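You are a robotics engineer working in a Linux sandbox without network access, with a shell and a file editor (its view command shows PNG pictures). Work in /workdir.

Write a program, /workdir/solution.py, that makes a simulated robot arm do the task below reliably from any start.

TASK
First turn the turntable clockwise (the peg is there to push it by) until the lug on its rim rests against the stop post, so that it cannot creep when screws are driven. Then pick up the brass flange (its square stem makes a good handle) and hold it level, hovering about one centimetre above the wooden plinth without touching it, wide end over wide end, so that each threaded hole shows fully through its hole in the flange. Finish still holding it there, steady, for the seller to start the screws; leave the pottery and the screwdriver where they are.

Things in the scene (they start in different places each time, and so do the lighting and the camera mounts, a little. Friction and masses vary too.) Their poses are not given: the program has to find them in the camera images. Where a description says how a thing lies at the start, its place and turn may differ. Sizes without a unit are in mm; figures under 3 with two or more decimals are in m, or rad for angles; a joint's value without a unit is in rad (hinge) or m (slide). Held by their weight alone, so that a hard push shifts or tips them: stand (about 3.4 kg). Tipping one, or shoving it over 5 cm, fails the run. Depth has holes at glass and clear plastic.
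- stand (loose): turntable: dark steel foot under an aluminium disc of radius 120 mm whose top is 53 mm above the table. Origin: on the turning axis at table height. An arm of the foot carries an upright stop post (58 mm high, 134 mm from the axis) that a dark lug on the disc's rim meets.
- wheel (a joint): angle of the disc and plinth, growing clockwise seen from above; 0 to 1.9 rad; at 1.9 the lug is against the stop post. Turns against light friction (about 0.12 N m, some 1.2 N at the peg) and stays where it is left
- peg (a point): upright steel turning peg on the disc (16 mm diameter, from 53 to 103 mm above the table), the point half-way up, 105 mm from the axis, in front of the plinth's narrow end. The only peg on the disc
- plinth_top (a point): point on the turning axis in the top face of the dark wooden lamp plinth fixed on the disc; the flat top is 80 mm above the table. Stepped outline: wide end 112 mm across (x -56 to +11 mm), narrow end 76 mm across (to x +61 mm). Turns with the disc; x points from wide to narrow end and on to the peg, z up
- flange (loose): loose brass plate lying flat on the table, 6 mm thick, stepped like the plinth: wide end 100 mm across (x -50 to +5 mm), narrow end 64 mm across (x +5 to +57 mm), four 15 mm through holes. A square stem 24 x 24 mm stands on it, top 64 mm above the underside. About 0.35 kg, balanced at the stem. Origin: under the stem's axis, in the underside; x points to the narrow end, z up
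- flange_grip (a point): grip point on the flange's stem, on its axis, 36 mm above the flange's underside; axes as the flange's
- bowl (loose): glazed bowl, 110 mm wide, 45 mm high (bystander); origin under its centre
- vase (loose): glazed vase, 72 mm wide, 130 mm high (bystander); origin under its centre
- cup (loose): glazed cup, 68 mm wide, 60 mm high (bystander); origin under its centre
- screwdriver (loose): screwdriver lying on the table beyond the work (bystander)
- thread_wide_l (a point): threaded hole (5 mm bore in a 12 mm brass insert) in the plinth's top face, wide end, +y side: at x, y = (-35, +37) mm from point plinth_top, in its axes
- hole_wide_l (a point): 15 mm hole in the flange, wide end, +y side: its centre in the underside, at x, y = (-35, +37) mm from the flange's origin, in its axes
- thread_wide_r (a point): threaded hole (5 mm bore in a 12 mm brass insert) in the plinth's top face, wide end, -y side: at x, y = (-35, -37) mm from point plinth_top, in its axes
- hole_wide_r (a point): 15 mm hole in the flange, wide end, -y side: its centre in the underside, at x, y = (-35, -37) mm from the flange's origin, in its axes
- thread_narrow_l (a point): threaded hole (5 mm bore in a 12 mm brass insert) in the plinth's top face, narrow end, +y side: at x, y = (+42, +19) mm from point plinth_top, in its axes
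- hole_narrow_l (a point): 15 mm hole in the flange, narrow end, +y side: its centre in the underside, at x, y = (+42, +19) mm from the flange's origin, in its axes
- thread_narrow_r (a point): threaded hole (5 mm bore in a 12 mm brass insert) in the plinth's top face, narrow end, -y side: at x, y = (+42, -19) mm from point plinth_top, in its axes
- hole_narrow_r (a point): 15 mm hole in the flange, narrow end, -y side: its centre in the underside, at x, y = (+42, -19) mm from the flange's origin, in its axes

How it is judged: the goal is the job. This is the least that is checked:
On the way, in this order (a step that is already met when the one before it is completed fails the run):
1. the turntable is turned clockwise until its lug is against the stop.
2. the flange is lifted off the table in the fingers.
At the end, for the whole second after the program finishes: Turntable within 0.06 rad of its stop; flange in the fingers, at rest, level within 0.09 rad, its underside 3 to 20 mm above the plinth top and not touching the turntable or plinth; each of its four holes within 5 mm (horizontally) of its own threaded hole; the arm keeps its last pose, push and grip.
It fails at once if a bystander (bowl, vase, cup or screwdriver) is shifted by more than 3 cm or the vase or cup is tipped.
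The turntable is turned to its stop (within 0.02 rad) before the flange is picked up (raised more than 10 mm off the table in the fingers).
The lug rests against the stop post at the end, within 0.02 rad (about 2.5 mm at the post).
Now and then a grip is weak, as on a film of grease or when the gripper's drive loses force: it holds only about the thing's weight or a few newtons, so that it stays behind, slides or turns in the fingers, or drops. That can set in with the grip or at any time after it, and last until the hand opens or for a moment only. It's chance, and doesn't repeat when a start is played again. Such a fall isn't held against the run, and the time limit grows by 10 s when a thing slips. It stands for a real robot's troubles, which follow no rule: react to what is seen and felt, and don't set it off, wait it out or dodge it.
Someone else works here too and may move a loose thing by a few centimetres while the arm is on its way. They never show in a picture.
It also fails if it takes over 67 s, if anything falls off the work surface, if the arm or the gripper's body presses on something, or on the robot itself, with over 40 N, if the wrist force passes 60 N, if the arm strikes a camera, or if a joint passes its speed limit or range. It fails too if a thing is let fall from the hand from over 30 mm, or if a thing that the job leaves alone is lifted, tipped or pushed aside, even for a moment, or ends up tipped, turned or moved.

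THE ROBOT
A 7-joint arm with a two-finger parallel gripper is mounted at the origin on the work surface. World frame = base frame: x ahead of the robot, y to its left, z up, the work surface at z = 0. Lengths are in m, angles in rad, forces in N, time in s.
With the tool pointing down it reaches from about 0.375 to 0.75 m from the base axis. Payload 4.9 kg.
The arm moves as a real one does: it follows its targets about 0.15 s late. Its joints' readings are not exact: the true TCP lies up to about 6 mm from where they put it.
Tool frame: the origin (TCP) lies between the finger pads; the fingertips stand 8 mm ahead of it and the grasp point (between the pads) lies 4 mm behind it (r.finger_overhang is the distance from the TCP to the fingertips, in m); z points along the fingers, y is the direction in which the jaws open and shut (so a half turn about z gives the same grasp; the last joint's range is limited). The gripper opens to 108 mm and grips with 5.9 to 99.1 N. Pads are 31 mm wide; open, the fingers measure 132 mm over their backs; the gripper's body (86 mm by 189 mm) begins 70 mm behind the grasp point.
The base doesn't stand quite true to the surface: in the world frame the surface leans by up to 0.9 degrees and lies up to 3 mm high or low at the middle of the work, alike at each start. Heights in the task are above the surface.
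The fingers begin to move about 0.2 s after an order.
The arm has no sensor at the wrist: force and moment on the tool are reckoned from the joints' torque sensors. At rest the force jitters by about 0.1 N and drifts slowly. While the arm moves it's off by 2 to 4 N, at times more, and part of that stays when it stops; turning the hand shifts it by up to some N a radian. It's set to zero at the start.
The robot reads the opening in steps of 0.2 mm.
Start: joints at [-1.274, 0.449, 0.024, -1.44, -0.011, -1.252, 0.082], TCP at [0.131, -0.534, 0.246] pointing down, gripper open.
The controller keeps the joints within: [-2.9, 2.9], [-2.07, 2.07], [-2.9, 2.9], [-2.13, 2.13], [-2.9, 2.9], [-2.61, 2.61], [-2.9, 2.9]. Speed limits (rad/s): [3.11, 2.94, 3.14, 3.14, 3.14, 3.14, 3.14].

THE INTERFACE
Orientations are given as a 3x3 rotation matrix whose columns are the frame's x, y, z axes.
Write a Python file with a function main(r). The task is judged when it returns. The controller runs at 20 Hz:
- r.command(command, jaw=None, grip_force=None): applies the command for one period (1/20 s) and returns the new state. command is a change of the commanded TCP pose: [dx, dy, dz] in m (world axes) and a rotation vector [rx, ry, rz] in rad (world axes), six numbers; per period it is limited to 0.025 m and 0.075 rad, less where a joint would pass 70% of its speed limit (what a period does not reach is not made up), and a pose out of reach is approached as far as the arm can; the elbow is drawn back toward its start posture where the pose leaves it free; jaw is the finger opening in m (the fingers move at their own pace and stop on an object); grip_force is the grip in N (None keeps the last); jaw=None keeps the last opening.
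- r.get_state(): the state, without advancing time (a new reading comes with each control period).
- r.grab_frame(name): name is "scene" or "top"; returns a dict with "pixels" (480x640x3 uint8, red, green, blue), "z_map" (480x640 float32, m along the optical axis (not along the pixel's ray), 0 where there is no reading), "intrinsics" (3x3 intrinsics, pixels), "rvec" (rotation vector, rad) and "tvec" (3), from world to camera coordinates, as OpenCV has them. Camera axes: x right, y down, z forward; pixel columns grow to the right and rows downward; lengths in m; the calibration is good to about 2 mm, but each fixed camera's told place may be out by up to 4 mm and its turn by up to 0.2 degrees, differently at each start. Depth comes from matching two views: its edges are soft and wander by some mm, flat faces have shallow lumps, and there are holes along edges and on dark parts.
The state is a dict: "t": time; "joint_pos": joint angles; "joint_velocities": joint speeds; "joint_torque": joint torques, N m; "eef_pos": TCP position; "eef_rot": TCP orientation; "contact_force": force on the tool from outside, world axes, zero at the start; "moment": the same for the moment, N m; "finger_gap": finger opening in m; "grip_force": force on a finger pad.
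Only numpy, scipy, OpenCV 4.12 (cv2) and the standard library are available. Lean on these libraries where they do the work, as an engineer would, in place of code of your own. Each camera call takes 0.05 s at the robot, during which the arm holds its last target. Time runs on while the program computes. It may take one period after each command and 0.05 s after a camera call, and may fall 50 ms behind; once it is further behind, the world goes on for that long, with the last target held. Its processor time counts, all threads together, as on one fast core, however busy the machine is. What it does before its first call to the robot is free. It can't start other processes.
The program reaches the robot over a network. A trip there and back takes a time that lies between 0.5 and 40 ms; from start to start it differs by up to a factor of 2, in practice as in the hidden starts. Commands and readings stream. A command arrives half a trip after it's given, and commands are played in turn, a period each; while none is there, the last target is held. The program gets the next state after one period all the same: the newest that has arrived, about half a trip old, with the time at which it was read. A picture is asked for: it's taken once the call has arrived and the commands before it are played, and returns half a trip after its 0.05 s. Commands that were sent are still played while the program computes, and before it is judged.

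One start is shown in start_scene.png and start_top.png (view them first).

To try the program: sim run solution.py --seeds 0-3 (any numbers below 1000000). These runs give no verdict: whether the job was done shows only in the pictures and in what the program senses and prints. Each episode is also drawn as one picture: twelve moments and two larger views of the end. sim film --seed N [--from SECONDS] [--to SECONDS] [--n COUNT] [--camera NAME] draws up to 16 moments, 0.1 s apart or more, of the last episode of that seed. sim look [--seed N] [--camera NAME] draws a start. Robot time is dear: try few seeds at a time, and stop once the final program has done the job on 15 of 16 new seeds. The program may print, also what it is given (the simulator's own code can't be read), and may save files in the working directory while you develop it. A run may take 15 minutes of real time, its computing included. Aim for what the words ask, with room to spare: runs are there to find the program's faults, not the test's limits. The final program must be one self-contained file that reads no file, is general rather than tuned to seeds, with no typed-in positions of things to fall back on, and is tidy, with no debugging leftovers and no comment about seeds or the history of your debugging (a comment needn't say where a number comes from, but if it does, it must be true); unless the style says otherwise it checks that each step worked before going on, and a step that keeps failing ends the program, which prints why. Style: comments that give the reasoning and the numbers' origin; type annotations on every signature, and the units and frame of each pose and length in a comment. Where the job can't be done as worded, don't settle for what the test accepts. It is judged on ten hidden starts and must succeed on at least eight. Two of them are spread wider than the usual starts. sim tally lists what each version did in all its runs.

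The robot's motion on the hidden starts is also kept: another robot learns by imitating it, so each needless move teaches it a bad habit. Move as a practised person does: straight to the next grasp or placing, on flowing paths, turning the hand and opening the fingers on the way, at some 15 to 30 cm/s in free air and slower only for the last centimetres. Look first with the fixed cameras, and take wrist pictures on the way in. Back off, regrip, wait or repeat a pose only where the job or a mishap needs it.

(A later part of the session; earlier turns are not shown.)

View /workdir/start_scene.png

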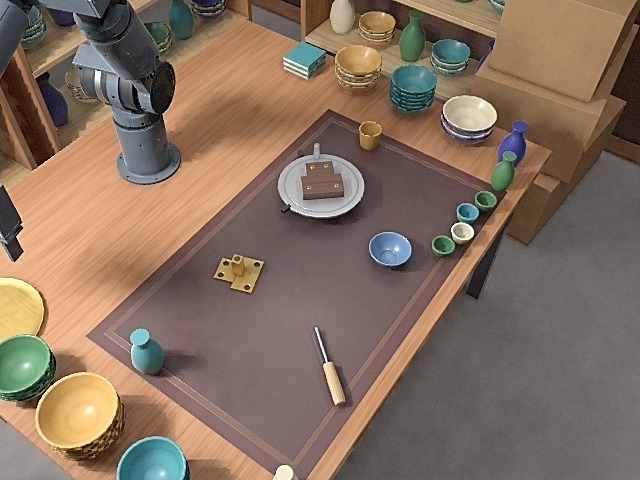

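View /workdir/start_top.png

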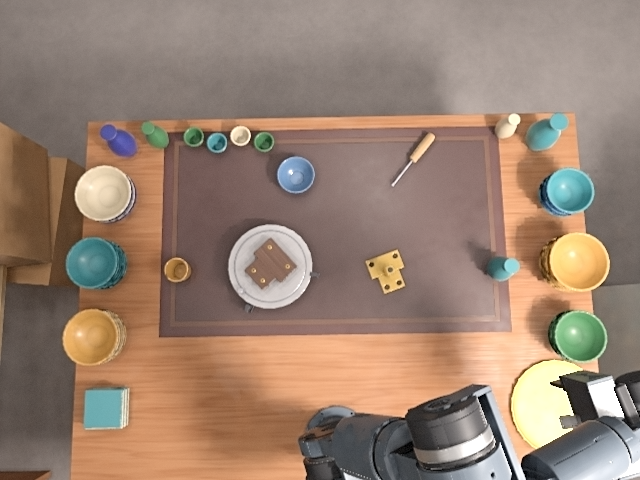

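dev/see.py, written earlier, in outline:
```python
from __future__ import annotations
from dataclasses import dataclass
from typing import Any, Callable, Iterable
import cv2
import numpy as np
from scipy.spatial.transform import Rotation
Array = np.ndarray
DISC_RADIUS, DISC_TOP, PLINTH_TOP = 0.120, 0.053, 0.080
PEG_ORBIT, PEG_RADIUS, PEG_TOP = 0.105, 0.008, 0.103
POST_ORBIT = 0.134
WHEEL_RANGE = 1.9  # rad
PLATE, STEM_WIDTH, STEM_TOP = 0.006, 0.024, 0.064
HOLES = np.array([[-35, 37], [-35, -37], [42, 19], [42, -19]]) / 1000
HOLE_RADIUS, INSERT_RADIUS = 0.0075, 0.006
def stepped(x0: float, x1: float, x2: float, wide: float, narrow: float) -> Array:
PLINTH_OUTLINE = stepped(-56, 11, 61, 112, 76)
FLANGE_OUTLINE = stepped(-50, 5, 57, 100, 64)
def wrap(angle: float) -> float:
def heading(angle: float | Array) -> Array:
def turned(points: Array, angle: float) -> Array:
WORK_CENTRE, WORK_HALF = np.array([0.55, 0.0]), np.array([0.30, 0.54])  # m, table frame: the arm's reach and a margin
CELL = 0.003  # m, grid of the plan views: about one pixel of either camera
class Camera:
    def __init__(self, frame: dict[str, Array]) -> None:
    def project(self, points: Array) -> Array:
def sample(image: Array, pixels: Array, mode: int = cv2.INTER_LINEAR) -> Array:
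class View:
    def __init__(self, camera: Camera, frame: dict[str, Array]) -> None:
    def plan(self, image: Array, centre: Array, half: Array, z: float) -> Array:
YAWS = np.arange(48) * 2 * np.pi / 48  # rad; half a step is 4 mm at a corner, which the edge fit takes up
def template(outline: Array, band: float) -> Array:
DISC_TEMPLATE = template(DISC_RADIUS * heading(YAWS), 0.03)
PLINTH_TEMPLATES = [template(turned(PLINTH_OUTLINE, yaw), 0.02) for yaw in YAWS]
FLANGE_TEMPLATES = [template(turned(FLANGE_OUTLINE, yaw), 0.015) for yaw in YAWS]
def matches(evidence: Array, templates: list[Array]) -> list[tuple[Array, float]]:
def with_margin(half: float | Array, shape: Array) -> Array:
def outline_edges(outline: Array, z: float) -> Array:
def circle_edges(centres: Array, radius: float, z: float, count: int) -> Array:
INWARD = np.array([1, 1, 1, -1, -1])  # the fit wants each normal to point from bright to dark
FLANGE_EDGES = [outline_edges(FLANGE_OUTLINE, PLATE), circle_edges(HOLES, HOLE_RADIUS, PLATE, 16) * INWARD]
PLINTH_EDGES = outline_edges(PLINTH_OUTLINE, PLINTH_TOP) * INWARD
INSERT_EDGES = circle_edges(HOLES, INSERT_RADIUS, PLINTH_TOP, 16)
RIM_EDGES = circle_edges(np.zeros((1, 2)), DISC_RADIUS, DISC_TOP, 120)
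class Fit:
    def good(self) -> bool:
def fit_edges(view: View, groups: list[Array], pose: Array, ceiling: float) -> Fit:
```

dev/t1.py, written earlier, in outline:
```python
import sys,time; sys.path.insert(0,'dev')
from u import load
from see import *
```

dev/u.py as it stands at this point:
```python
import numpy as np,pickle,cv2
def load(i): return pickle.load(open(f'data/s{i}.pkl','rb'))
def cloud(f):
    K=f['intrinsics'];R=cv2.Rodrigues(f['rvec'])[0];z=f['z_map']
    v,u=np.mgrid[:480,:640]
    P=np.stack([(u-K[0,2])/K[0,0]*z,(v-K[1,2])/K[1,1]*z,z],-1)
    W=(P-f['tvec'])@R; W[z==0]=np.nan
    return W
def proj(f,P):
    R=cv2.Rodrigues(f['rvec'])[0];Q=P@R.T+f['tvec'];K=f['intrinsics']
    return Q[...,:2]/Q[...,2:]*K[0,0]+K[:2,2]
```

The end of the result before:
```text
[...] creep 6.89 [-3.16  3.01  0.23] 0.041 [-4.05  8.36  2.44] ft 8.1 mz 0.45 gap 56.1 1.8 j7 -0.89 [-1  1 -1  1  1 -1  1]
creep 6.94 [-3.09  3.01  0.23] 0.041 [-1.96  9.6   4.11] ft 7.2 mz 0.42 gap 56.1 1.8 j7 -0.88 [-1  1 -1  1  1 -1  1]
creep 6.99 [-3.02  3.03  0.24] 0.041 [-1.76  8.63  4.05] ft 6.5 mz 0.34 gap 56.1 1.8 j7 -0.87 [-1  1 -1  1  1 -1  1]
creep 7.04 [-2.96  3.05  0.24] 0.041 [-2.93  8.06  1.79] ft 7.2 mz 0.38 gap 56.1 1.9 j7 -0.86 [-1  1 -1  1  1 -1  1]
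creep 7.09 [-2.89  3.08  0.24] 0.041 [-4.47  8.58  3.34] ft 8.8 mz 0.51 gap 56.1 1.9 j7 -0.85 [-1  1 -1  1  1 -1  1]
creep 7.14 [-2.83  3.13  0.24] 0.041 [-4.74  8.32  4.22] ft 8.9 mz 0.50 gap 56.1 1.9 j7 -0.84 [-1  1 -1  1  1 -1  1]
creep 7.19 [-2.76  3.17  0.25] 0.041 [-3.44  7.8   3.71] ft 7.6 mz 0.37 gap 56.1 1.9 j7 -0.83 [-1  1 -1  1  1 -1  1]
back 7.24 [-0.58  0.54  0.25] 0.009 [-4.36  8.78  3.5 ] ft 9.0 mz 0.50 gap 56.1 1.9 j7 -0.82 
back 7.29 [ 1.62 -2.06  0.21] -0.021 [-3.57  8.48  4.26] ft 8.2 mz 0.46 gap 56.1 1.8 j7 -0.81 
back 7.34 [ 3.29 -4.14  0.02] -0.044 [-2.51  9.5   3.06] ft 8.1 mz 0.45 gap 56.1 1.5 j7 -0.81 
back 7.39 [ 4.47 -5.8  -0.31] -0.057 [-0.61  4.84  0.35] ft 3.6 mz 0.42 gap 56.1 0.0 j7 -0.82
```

```bash
cd /workdir; cat > dev/t4.py <<'E'
import sys,pickle; sys.path.insert(0,'dev')
from see import *
from t1 import draw
np.set_printoptions(precision=2,suppress=True,linewidth=220)
U=np.array([1e3,1e3,1e3,57.3]);ims=[]
def plate_rise(v,p):
    g=np.mgrid[-.044:.052:.003,-.044:.045:.003].reshape(2,-1).T
    g=g[(g[:,0]<0)|(abs(g[:,1])<.026)];g=g[abs(g).max(1)>.02]
    px=v.camera.project(np.c_[p[:2]+turned(g,p[3]),np.full(len(g),p[2]+PLATE)])[None]
    h=sample(v.height,px)[0]-p[2]-PLATE;ok=sample(v.cover,px,0)[0]<p[2]+PLATE+.02
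    return np.median(h[ok])*1e3 if ok.any() else 0,ok.sum()
for i in (0,1):
    log,frames=pickle.load(open(f'data/ex{i}.pkl','rb'));C={n:Camera(f) for t,n,f,s in frames[:2]};S={};G={}
    for tag,n,f,s in frames:
        v=View(C[n],f)
        a=find_stand(v,S[n][:2] if n in S else WORK_CENTRE,.03 if n in S else WORK_HALF)
        if a is not None: S[n]=a
        fa=fit_stand(v,S[n])
        if tag in('start','gate1','stop','mid','gate2','pre','gripped'): z=0;c=G[n][:2] if n in G else WORK_CENTRE
        elif tag in('truth','touched'): z=.08;c=S[n][:2]
        else: z=s['eef_pos'][2]-zg-(C['top'].plane+C['scene'].plane)/2@[*(s['eef_pos'][:2]-xg),0];c=s['eef_pos'][:2]
        if tag=='gripped': zg=s['eef_pos'][2];xg=s['eef_pos'][:2]
        b=find_flange(v,c,.03 if n in G else WORK_HALF,z);o=''
        if b is not None:
            G[n]=b;fb=fit_flange(v,b);o='%s %.2f %.2f rise %.1f %d'%(b*U,fb.agree,fb.spread*1e3,*plate_rise(v,b))
            if tag in('gripped','lifted','gate3','hover','final'): o+=' rel %s'%((b[:2]-s['eef_pos'][:2])*1e3)
        if tag=='truth':
            ang=np.arange(1.9,2.5,.005);p=rim_profile(v,S[n],ang);o+=' blob %.3f w %.3f'%((ang*p).sum()/p.sum(),p.sum()*.005)
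        print(i,tag,n,a is not None,S[n]*U,'%.2f %.2f'%(fa.agree,fa.spread*1e3),'|',o)
        if (tag,n) in(('gate1','scene'),('stop','scene'),('gate3','scene'),('final','top'),('truth','top'),('truth','scene'),('mid','top'),('touched','scene')): ims.append(draw(f,fa,52))
        if (tag,n) in(('gate2','scene'),('pre','scene'),('lifted','scene'),('touched','scene')): ims.append(draw(f,fb,31,5))
cv2.imwrite('pics/z.png',np.vstack([np.hstack(ims[i*6:i*6+6]) for i in range(4)]))
E
python3 dev/t4.py
```

View /workdir/pics/z.png

```text
0 start top True [554.72 104.76   0.    98.98] 0.94 0.27 | [ 525.25 -219.19    0.    119.17] 1.00 0.29 rise -2.6 490
0 start scene True [548.   105.86   0.    98.97] 0.96 0.31 | [ 517.97 -219.18    0.    119.11] 1.00 0.29 rise -0.9 427
0 gate1 scene True [548.   105.9    0.    98.97] 0.96 0.32 | [ 517.98 -219.19    0.    119.11] 1.00 0.30 rise -2.0 426
0 stop top True [557.38  98.89   0.     7.64] 0.92 0.61 | [ 525.31 -219.24    0.    119.22] 1.00 0.29 rise -2.8 480
0 stop scene True [550.25 100.11   0.     7.86] 0.98 0.40 | [ 517.99 -219.2     0.    119.11] 1.00 0.29 rise -0.3 423
0 mid top True [556.35  99.37   0.     7.67] 0.98 0.58 | [ 525.25 -219.19    0.    119.16] 1.00 0.28 rise -2.1 494
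0 mid scene True [549.89 100.3    0.     8.08] 0.91 0.66 | [ 518.01 -219.21    0.    119.13] 1.00 0.29 rise -2.3 429
0 gate2 top True [556.88  99.08   0.     8.2 ] 0.93 0.28 | 
0 gate2 scene True [550.13 100.01   0.     8.02] 0.97 0.32 | [ 518.06 -219.15    0.    119.04] 1.00 0.31 rise -1.2 428
0 pre scene True [550.14 100.04   0.     8.  ] 0.97 0.32 | [ 518.18 -219.09    0.    119.02] 1.00 0.34 rise -0.5 297
0 gripped top True [556.91  99.04   0.     8.15] 0.94 0.27 | 
0 gripped scene True [550.14 100.03   0.     7.97] 0.97 0.32 | [ 517.3  -217.53    0.    119.3 ] 1.00 0.34 rise -2.0 335 rel [-4.62  1.92]
0 lifted scene True [550.14 100.02   0.     8.01] 0.97 0.32 | [ 523.2  -222.84   84.38  119.23] 1.00 0.32 rise -15.5 379 rel [ 1.27 -3.94]
0 gate3 top False [556.91  99.04   0.     8.15] 1.00 1.41 | [553.5   96.39 108.21   8.81] 0.98 0.69 rise 0.3 106 rel [ 2.63 -9.45]
0 gate3 scene True [549.76 100.5    0.     8.2 ] 0.98 0.56 | [545.54  98.16 105.92   8.86] 0.61 0.60 rise -0.5 381 rel [-5.41 -7.59]
0 hover scene True [549.63 100.41   0.     7.94] 0.97 0.61 | [546.54  96.69  89.12   8.39] 0.72 0.54 rise 0.2 390 rel [-4.66 -8.34]
0 hover scene True [549.87 100.32   0.     8.22] 0.97 0.59 | [550.19 101.31  89.49   8.35] 0.75 0.52 rise 1.2 383 rel [-4.54 -7.87]
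0 hover scene True [549.64 100.63   0.     8.18] 0.94 0.58 | [549.63 100.17  89.77   7.89] 0.75 0.52 rise -0.5 388 rel [-4.6  -8.14]
0 final scene True [549.45 100.87   0.     8.23] 0.94 0.53 | [550.14 100.26  89.75   7.98] 0.74 0.52 rise -1.1 396 rel [-4.5  -8.05]
0 final scene True [549.76 100.49   0.     8.17] 0.95 0.58 | [550.03 100.28  89.8    8.11] 0.73 0.52 rise -0.8 397 rel [-4.62 -8.07]
0 final scene True [549.45 100.9    0.     8.08] 0.89 0.62 | [550.15 100.27  89.82   7.97] 0.73 0.52 rise -1.0 392 rel [-4.54 -8.  ]
0 final scene True [549.53 100.76   0.     8.13] 0.95 0.57 | [550.22 100.24  89.8    7.88] 0.74 0.52 rise -0.6 386 rel [-4.45 -7.96]
0 final top True [557.45  98.88   0.     8.27] 0.95 0.68 | [557.01  99.32  89.79   7.44] 0.98 0.69 rise -2.0 102 rel [ 2.34 -8.91]
0 touched scene True [549.43 100.8    0.     8.03] 0.82 0.43 | [551.06  99.59  80.     7.77] 0.84 0.50 rise 0.3 388
0 truth top True [557.66  99.37   0.     7.69] 0.76 0.31 | [556.67  99.5   80.     7.66] 0.95 0.31 rise -1.7 517 blob 2.155 w 0.182
0 truth scene True [549.29 100.94   0.     7.97] 0.80 0.40 | [550.84 100.01  80.     7.56] 0.88 0.41 rise -1.1 447 blob 2.144 w 0.178
1 start top True [540.43 -62.98   0.   122.2 ] 0.92 0.28 | [442.27 229.17   0.   111.18] 1.00 0.31 rise -3.2 541
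1 start scene True [542.48 -67.41   0.   122.26] 0.94 0.28 | [445.35 223.77   0.   110.99] 1.00 0.39 rise -3.0 424
1 gate1 scene True [542.54 -67.34   0.   122.26] 0.91 0.29 | [445.53 223.86   0.   111.1 ] 1.00 0.57 rise -1.2 359
1 stop top True [543.39 -65.89   0.    53.26] 0.88 0.36 | [442.79 229.38   0.   111.09] 1.00 0.50 rise -3.1 334
1 stop scene True [545.76 -70.61   0.    53.44] 0.96 0.30 | 
1 mid top True [543.45 -65.93   0.    53.21] 0.88 0.29 | [442.6  228.72   0.   111.42] 1.00 0.45 rise -2.5 299
1 mid scene True [545.63 -70.6    0.    53.45] 0.95 0.29 | 
1 gate2 top True [543.38 -65.83   0.    53.28] 0.90 0.28 | [441.69 228.99   0.   111.11] 1.00 0.70 rise -1.5 159
1 gate2 scene True [545.58 -70.62   0.    53.43] 0.97 0.29 | [445.35 223.75   0.   111.02] 1.00 0.39 rise -3.1 423
1 pre scene True [545.6  -70.57   0.    53.46] 0.98 0.29 | [445.29 223.78   0.   110.99] 1.00 0.42 rise -2.3 336
1 gripped top True [543.29 -65.7    0.    53.31] 0.91 0.27 | 
1 gripped scene True [545.61 -70.56   0.    53.46] 0.98 0.28 | [445.02 224.43   0.   111.21] 1.00 0.43 rise -3.7 402 rel [ 1.21 -1.84]
1 lifted scene True [545.57 -70.61   0.    53.43] 0.97 0.29 | [451.81 214.85  85.15 111.19] 0.97 0.42 rise -14.7 420 rel [  7.65 -11.5 ]
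1 gate3 top False [543.29 -65.7    0.    53.31] 1.00 15.82 | 
1 gate3 scene True [545.4  -70.23   0.    53.31] 0.96 0.40 | [540.76 -68.8  105.64  52.97] 0.65 0.49 rise -3.5 425 rel [-0.35 -4.63]
1 hover scene True [545.36 -69.77   0.    53.15] 0.83 0.42 | [540.73 -70.43  89.33  53.46] 0.88 0.39 rise -3.5 436 rel [-0.51 -5.03]
1 hover scene True [545.1  -69.05   0.    53.29] 0.84 0.44 | [546.03 -69.74  89.84  53.55] 0.79 0.40 rise -3.4 431 rel [-0.25 -4.53]
1 hover scene True [545.22 -69.48   0.    53.23] 0.89 0.47 | [545.27 -70.7   90.02  53.28] 0.78 0.40 rise -2.4 424 rel [-0.17 -4.82]
1 final scene True [544.99 -69.03   0.    53.43] 0.88 0.38 | [545.68 -70.49  90.01  53.46] 0.79 0.40 rise -4.1 432 rel [-0.09 -4.65]
1 final scene True [545.27 -69.64   0.    53.18] 0.91 0.47 | [545.68 -70.49  90.04  53.41] 0.79 0.40 rise -3.2 422 rel [-0.11 -4.68]
1 final scene True [545.11 -69.28   0.    53.22] 0.89 0.43 | [545.77 -70.46  90.06  53.45] 0.80 0.41 rise -2.8 413 rel [-0.04 -4.59]
1 final scene True [545.01 -69.09   0.    53.32] 0.88 0.41 | [545.71 -70.49  90.05  53.43] 0.80 0.40 rise -2.8 427 rel [-0.07 -4.57]
1 final top False [543.29 -65.7    0.    53.31] 1.00 15.82 | 
1 touched scene True [545.34 -69.78   0.    53.32] 0.74 0.41 | [545.36 -70.32  80.    53.76] 0.90 0.40 rise -1.2 440
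1 truth top True [544.07 -66.03   0.    53.36] 0.79 0.33 | [542.19 -64.32  80.    53.74] 0.97 0.32 rise -1.8 519 blob 2.145 w 0.171
1 truth scene True [545.39 -69.81   0.    53.35] 0.74 0.40 | [545.45 -70.27  80.    53.84] 0.84 0.39 rise -0.9 508 blob 2.146 w 0.128
```

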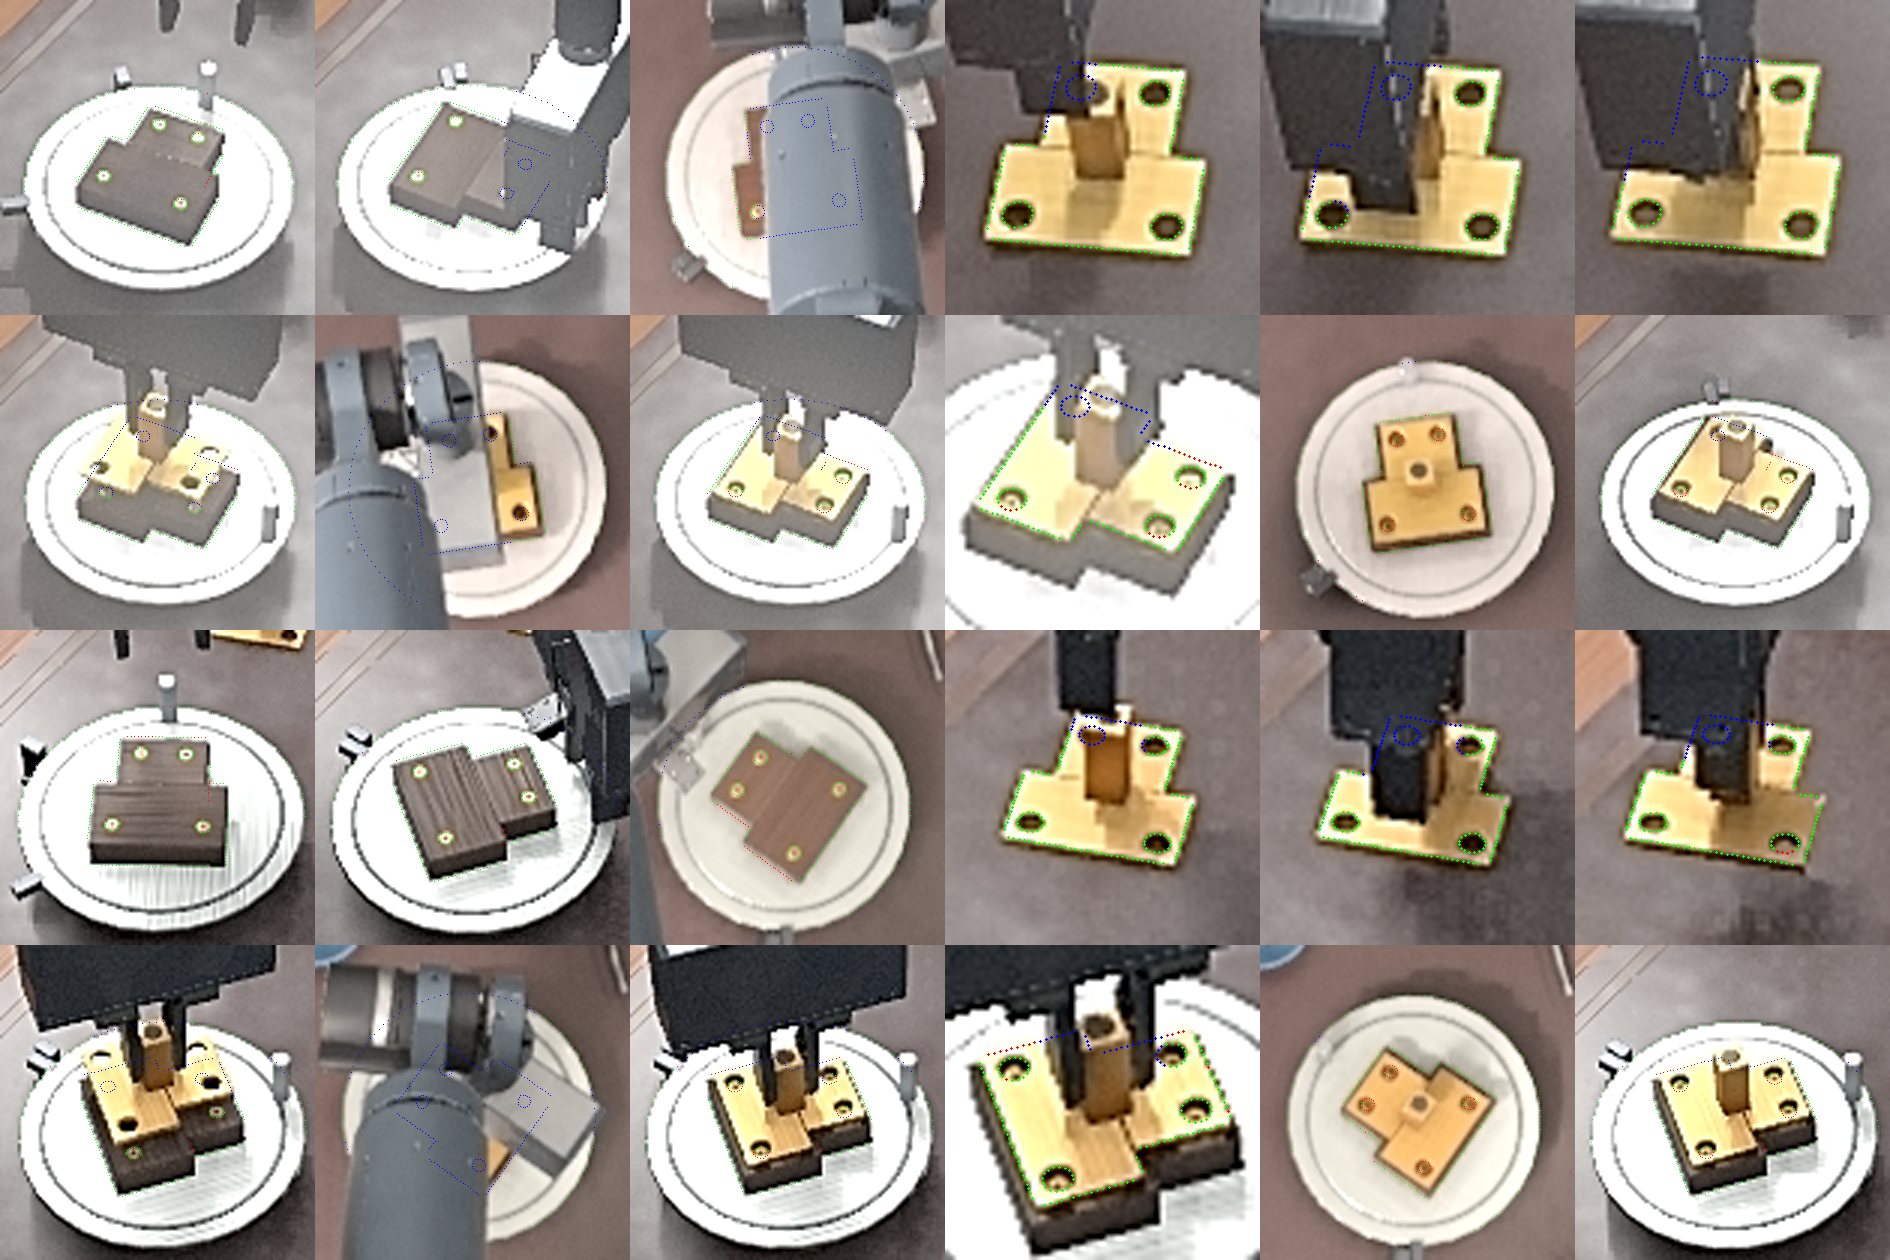

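```bash
cd /workdir; cat > dev/t5.py <<'E'
import sys,pickle; sys.path.insert(0,'dev')
from see import *
from u import load
np.set_printoptions(precision=1,suppress=True,linewidth=220)
def rise(v,p,g,z):
    px=v.camera.project(np.c_[p[:2]+turned(g,p[3]),np.full(len(g),z)])[None]
    h=sample(v.height,px)[0]-z;ok=sample(v.cover,px,0)[0]<z+.016
    return np.median(h[ok])*1e3
g=np.mgrid[-.044:.052:.003,-.044:.045:.003].reshape(2,-1).T;g=g[(g[:,0]<0)|(abs(g[:,1])<.026)];g=g[abs(g).max(1)>.02]
d=np.vstack([r*heading(np.arange(0,6.28,.03)) for r in np.arange(.085,.108,.003)])
R=[]
for i in range(12):
    s,fr=load(i);o=[]
    for n in('top','scene'):
        c=Camera(fr[n][0])
        for j in (0,1):
            v=View(c,fr[n][j]);a=find_stand(v,WORK_CENTRE,WORK_HALF);b=find_flange(v,WORK_CENTRE,WORK_HALF,0)
            o+=[rise(v,b,g,.006),rise(v,a,g,.08),rise(v,a,d,.053)]
    R.append(o)
R=np.array(R);print(R);print(R.mean(0),R.std(0));print((R[:,7]-R[:,8]).std(),(R[:,7]-R[:,10]).std())
for i in (0,1):
    log,frames=pickle.load(open(f'data/ex{i}.pkl','rb'))
    for tag,n,f,s in frames:
        if tag in('lifted','gate1'):
            print(tag,s['t'],s['eef_pos'][2]*1e3,[(round(x[2]['t'],3),round(x[2]['eef_pos'][2]*1e3,1)) for x in log if abs(x[2]['t']-s['t'])<.2])
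E
python3 dev/t5.py
```

```text
[[-2.6 -1.4 -0.8 -2.3 -2.1 -1.1 -1.5 -0.8 -1.2 -2.4 -1.2 -1. ]
 [-3.2 -0.3 -0.2 -2.3 -1.1 -0.6 -2.6  0.6  0.  -3.2 -0.7 -0.6]
 [-3.1 -0.6 -1.1 -2.5 -0.7 -0.6 -3.1 -1.8 -1.  -2.1 -2.  -0.1]
 [-1.7  0.1 -0.8 -0.3  0.8 -1.  -3.1 -2.2 -1.4 -2.8 -2.7 -0.8]
 [-2.3 -1.  -0.6 -2.6 -2.4 -0.6  0.2  0.6 -0.6 -0.8  0.9 -0.8]
 [-2.7  0.1 -0.6 -3.1  0.3 -0.8 -2.9 -1.4 -0.8 -3.2 -0.8 -1.1]
 [-1.2 -0.8 -0.9 -1.2 -0.  -0.5 -3.6 -0.9 -0.8 -2.2 -1.7 -0.4]
 [-1.7 -2.   0.1 -1.  -1.3 -0.4 -2.1 -0.2 -0.6 -3.4  0.3 -0.5]
 [-1.5 -0.9 -0.3 -2.4 -0.6 -0.2 -1.7 -1.3 -0.4 -1.2 -1.2 -0.5]
 [-1.2 -0.5 -0.2 -2.3 -0.2 -0.3 -1.3 -1.3 -0.  -0.3 -0.2 -0.3]
 [-1.8 -0.9 -1.3 -1.9  0.1 -1.  -1.4  0.1 -1.9 -0.5 -0.1 -0.4]
 [-0.4 -0.8 -0.7 -1.1 -1.2 -0.2 -1.9 -1.4 -0.4 -0.9 -0.5 -1. ]]
[-2.  -0.8 -0.6 -1.9 -0.7 -0.6 -2.1 -0.8 -0.8 -1.9 -0.8 -0.6] [0.8 0.6 0.4 0.8 0.9 0.3 1.  0.9 0.6 1.1 1.  0.3]
0.9665319 0.689298
gate1 4.0833 157.82133599194438 [(3.892, np.float64(188.3)), (3.942, np.float64(180.3)), (3.992, np.float64(172.1)), (4.133, np.float64(151.9)), (4.183, np.float64(148.3)), (4.233, np.float64(146.1)), (4.283, np.float64(143.6))]
lifted 13.6667 126.9267783369199 [(13.475, np.float64(86.1)), (13.525, np.float64(96.4)), (13.575, np.float64(107.1)), (13.717, np.float64(136.4)), (13.767, np.float64(142.6)), (13.817, np.float64(146.8)), (13.867, np.float64(151.8))]
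gate1 3.7417 152.15564720967075 [(3.558, np.float64(181.3)), (3.608, np.float64(173.4)), (3.658, np.float64(165.0)), (3.792, np.float64(146.3)), (3.842, np.float64(142.6)), (3.892, np.float64(140.1))]
lifted 12.6167 120.9989050525502 [(12.433, np.float64(81.8)), (12.483, np.float64(92.1)), (12.533, np.float64(102.9)), (12.667, np.float64(130.5)), (12.717, np.float64(136.8)), (12.767, np.float64(141.6))]
```

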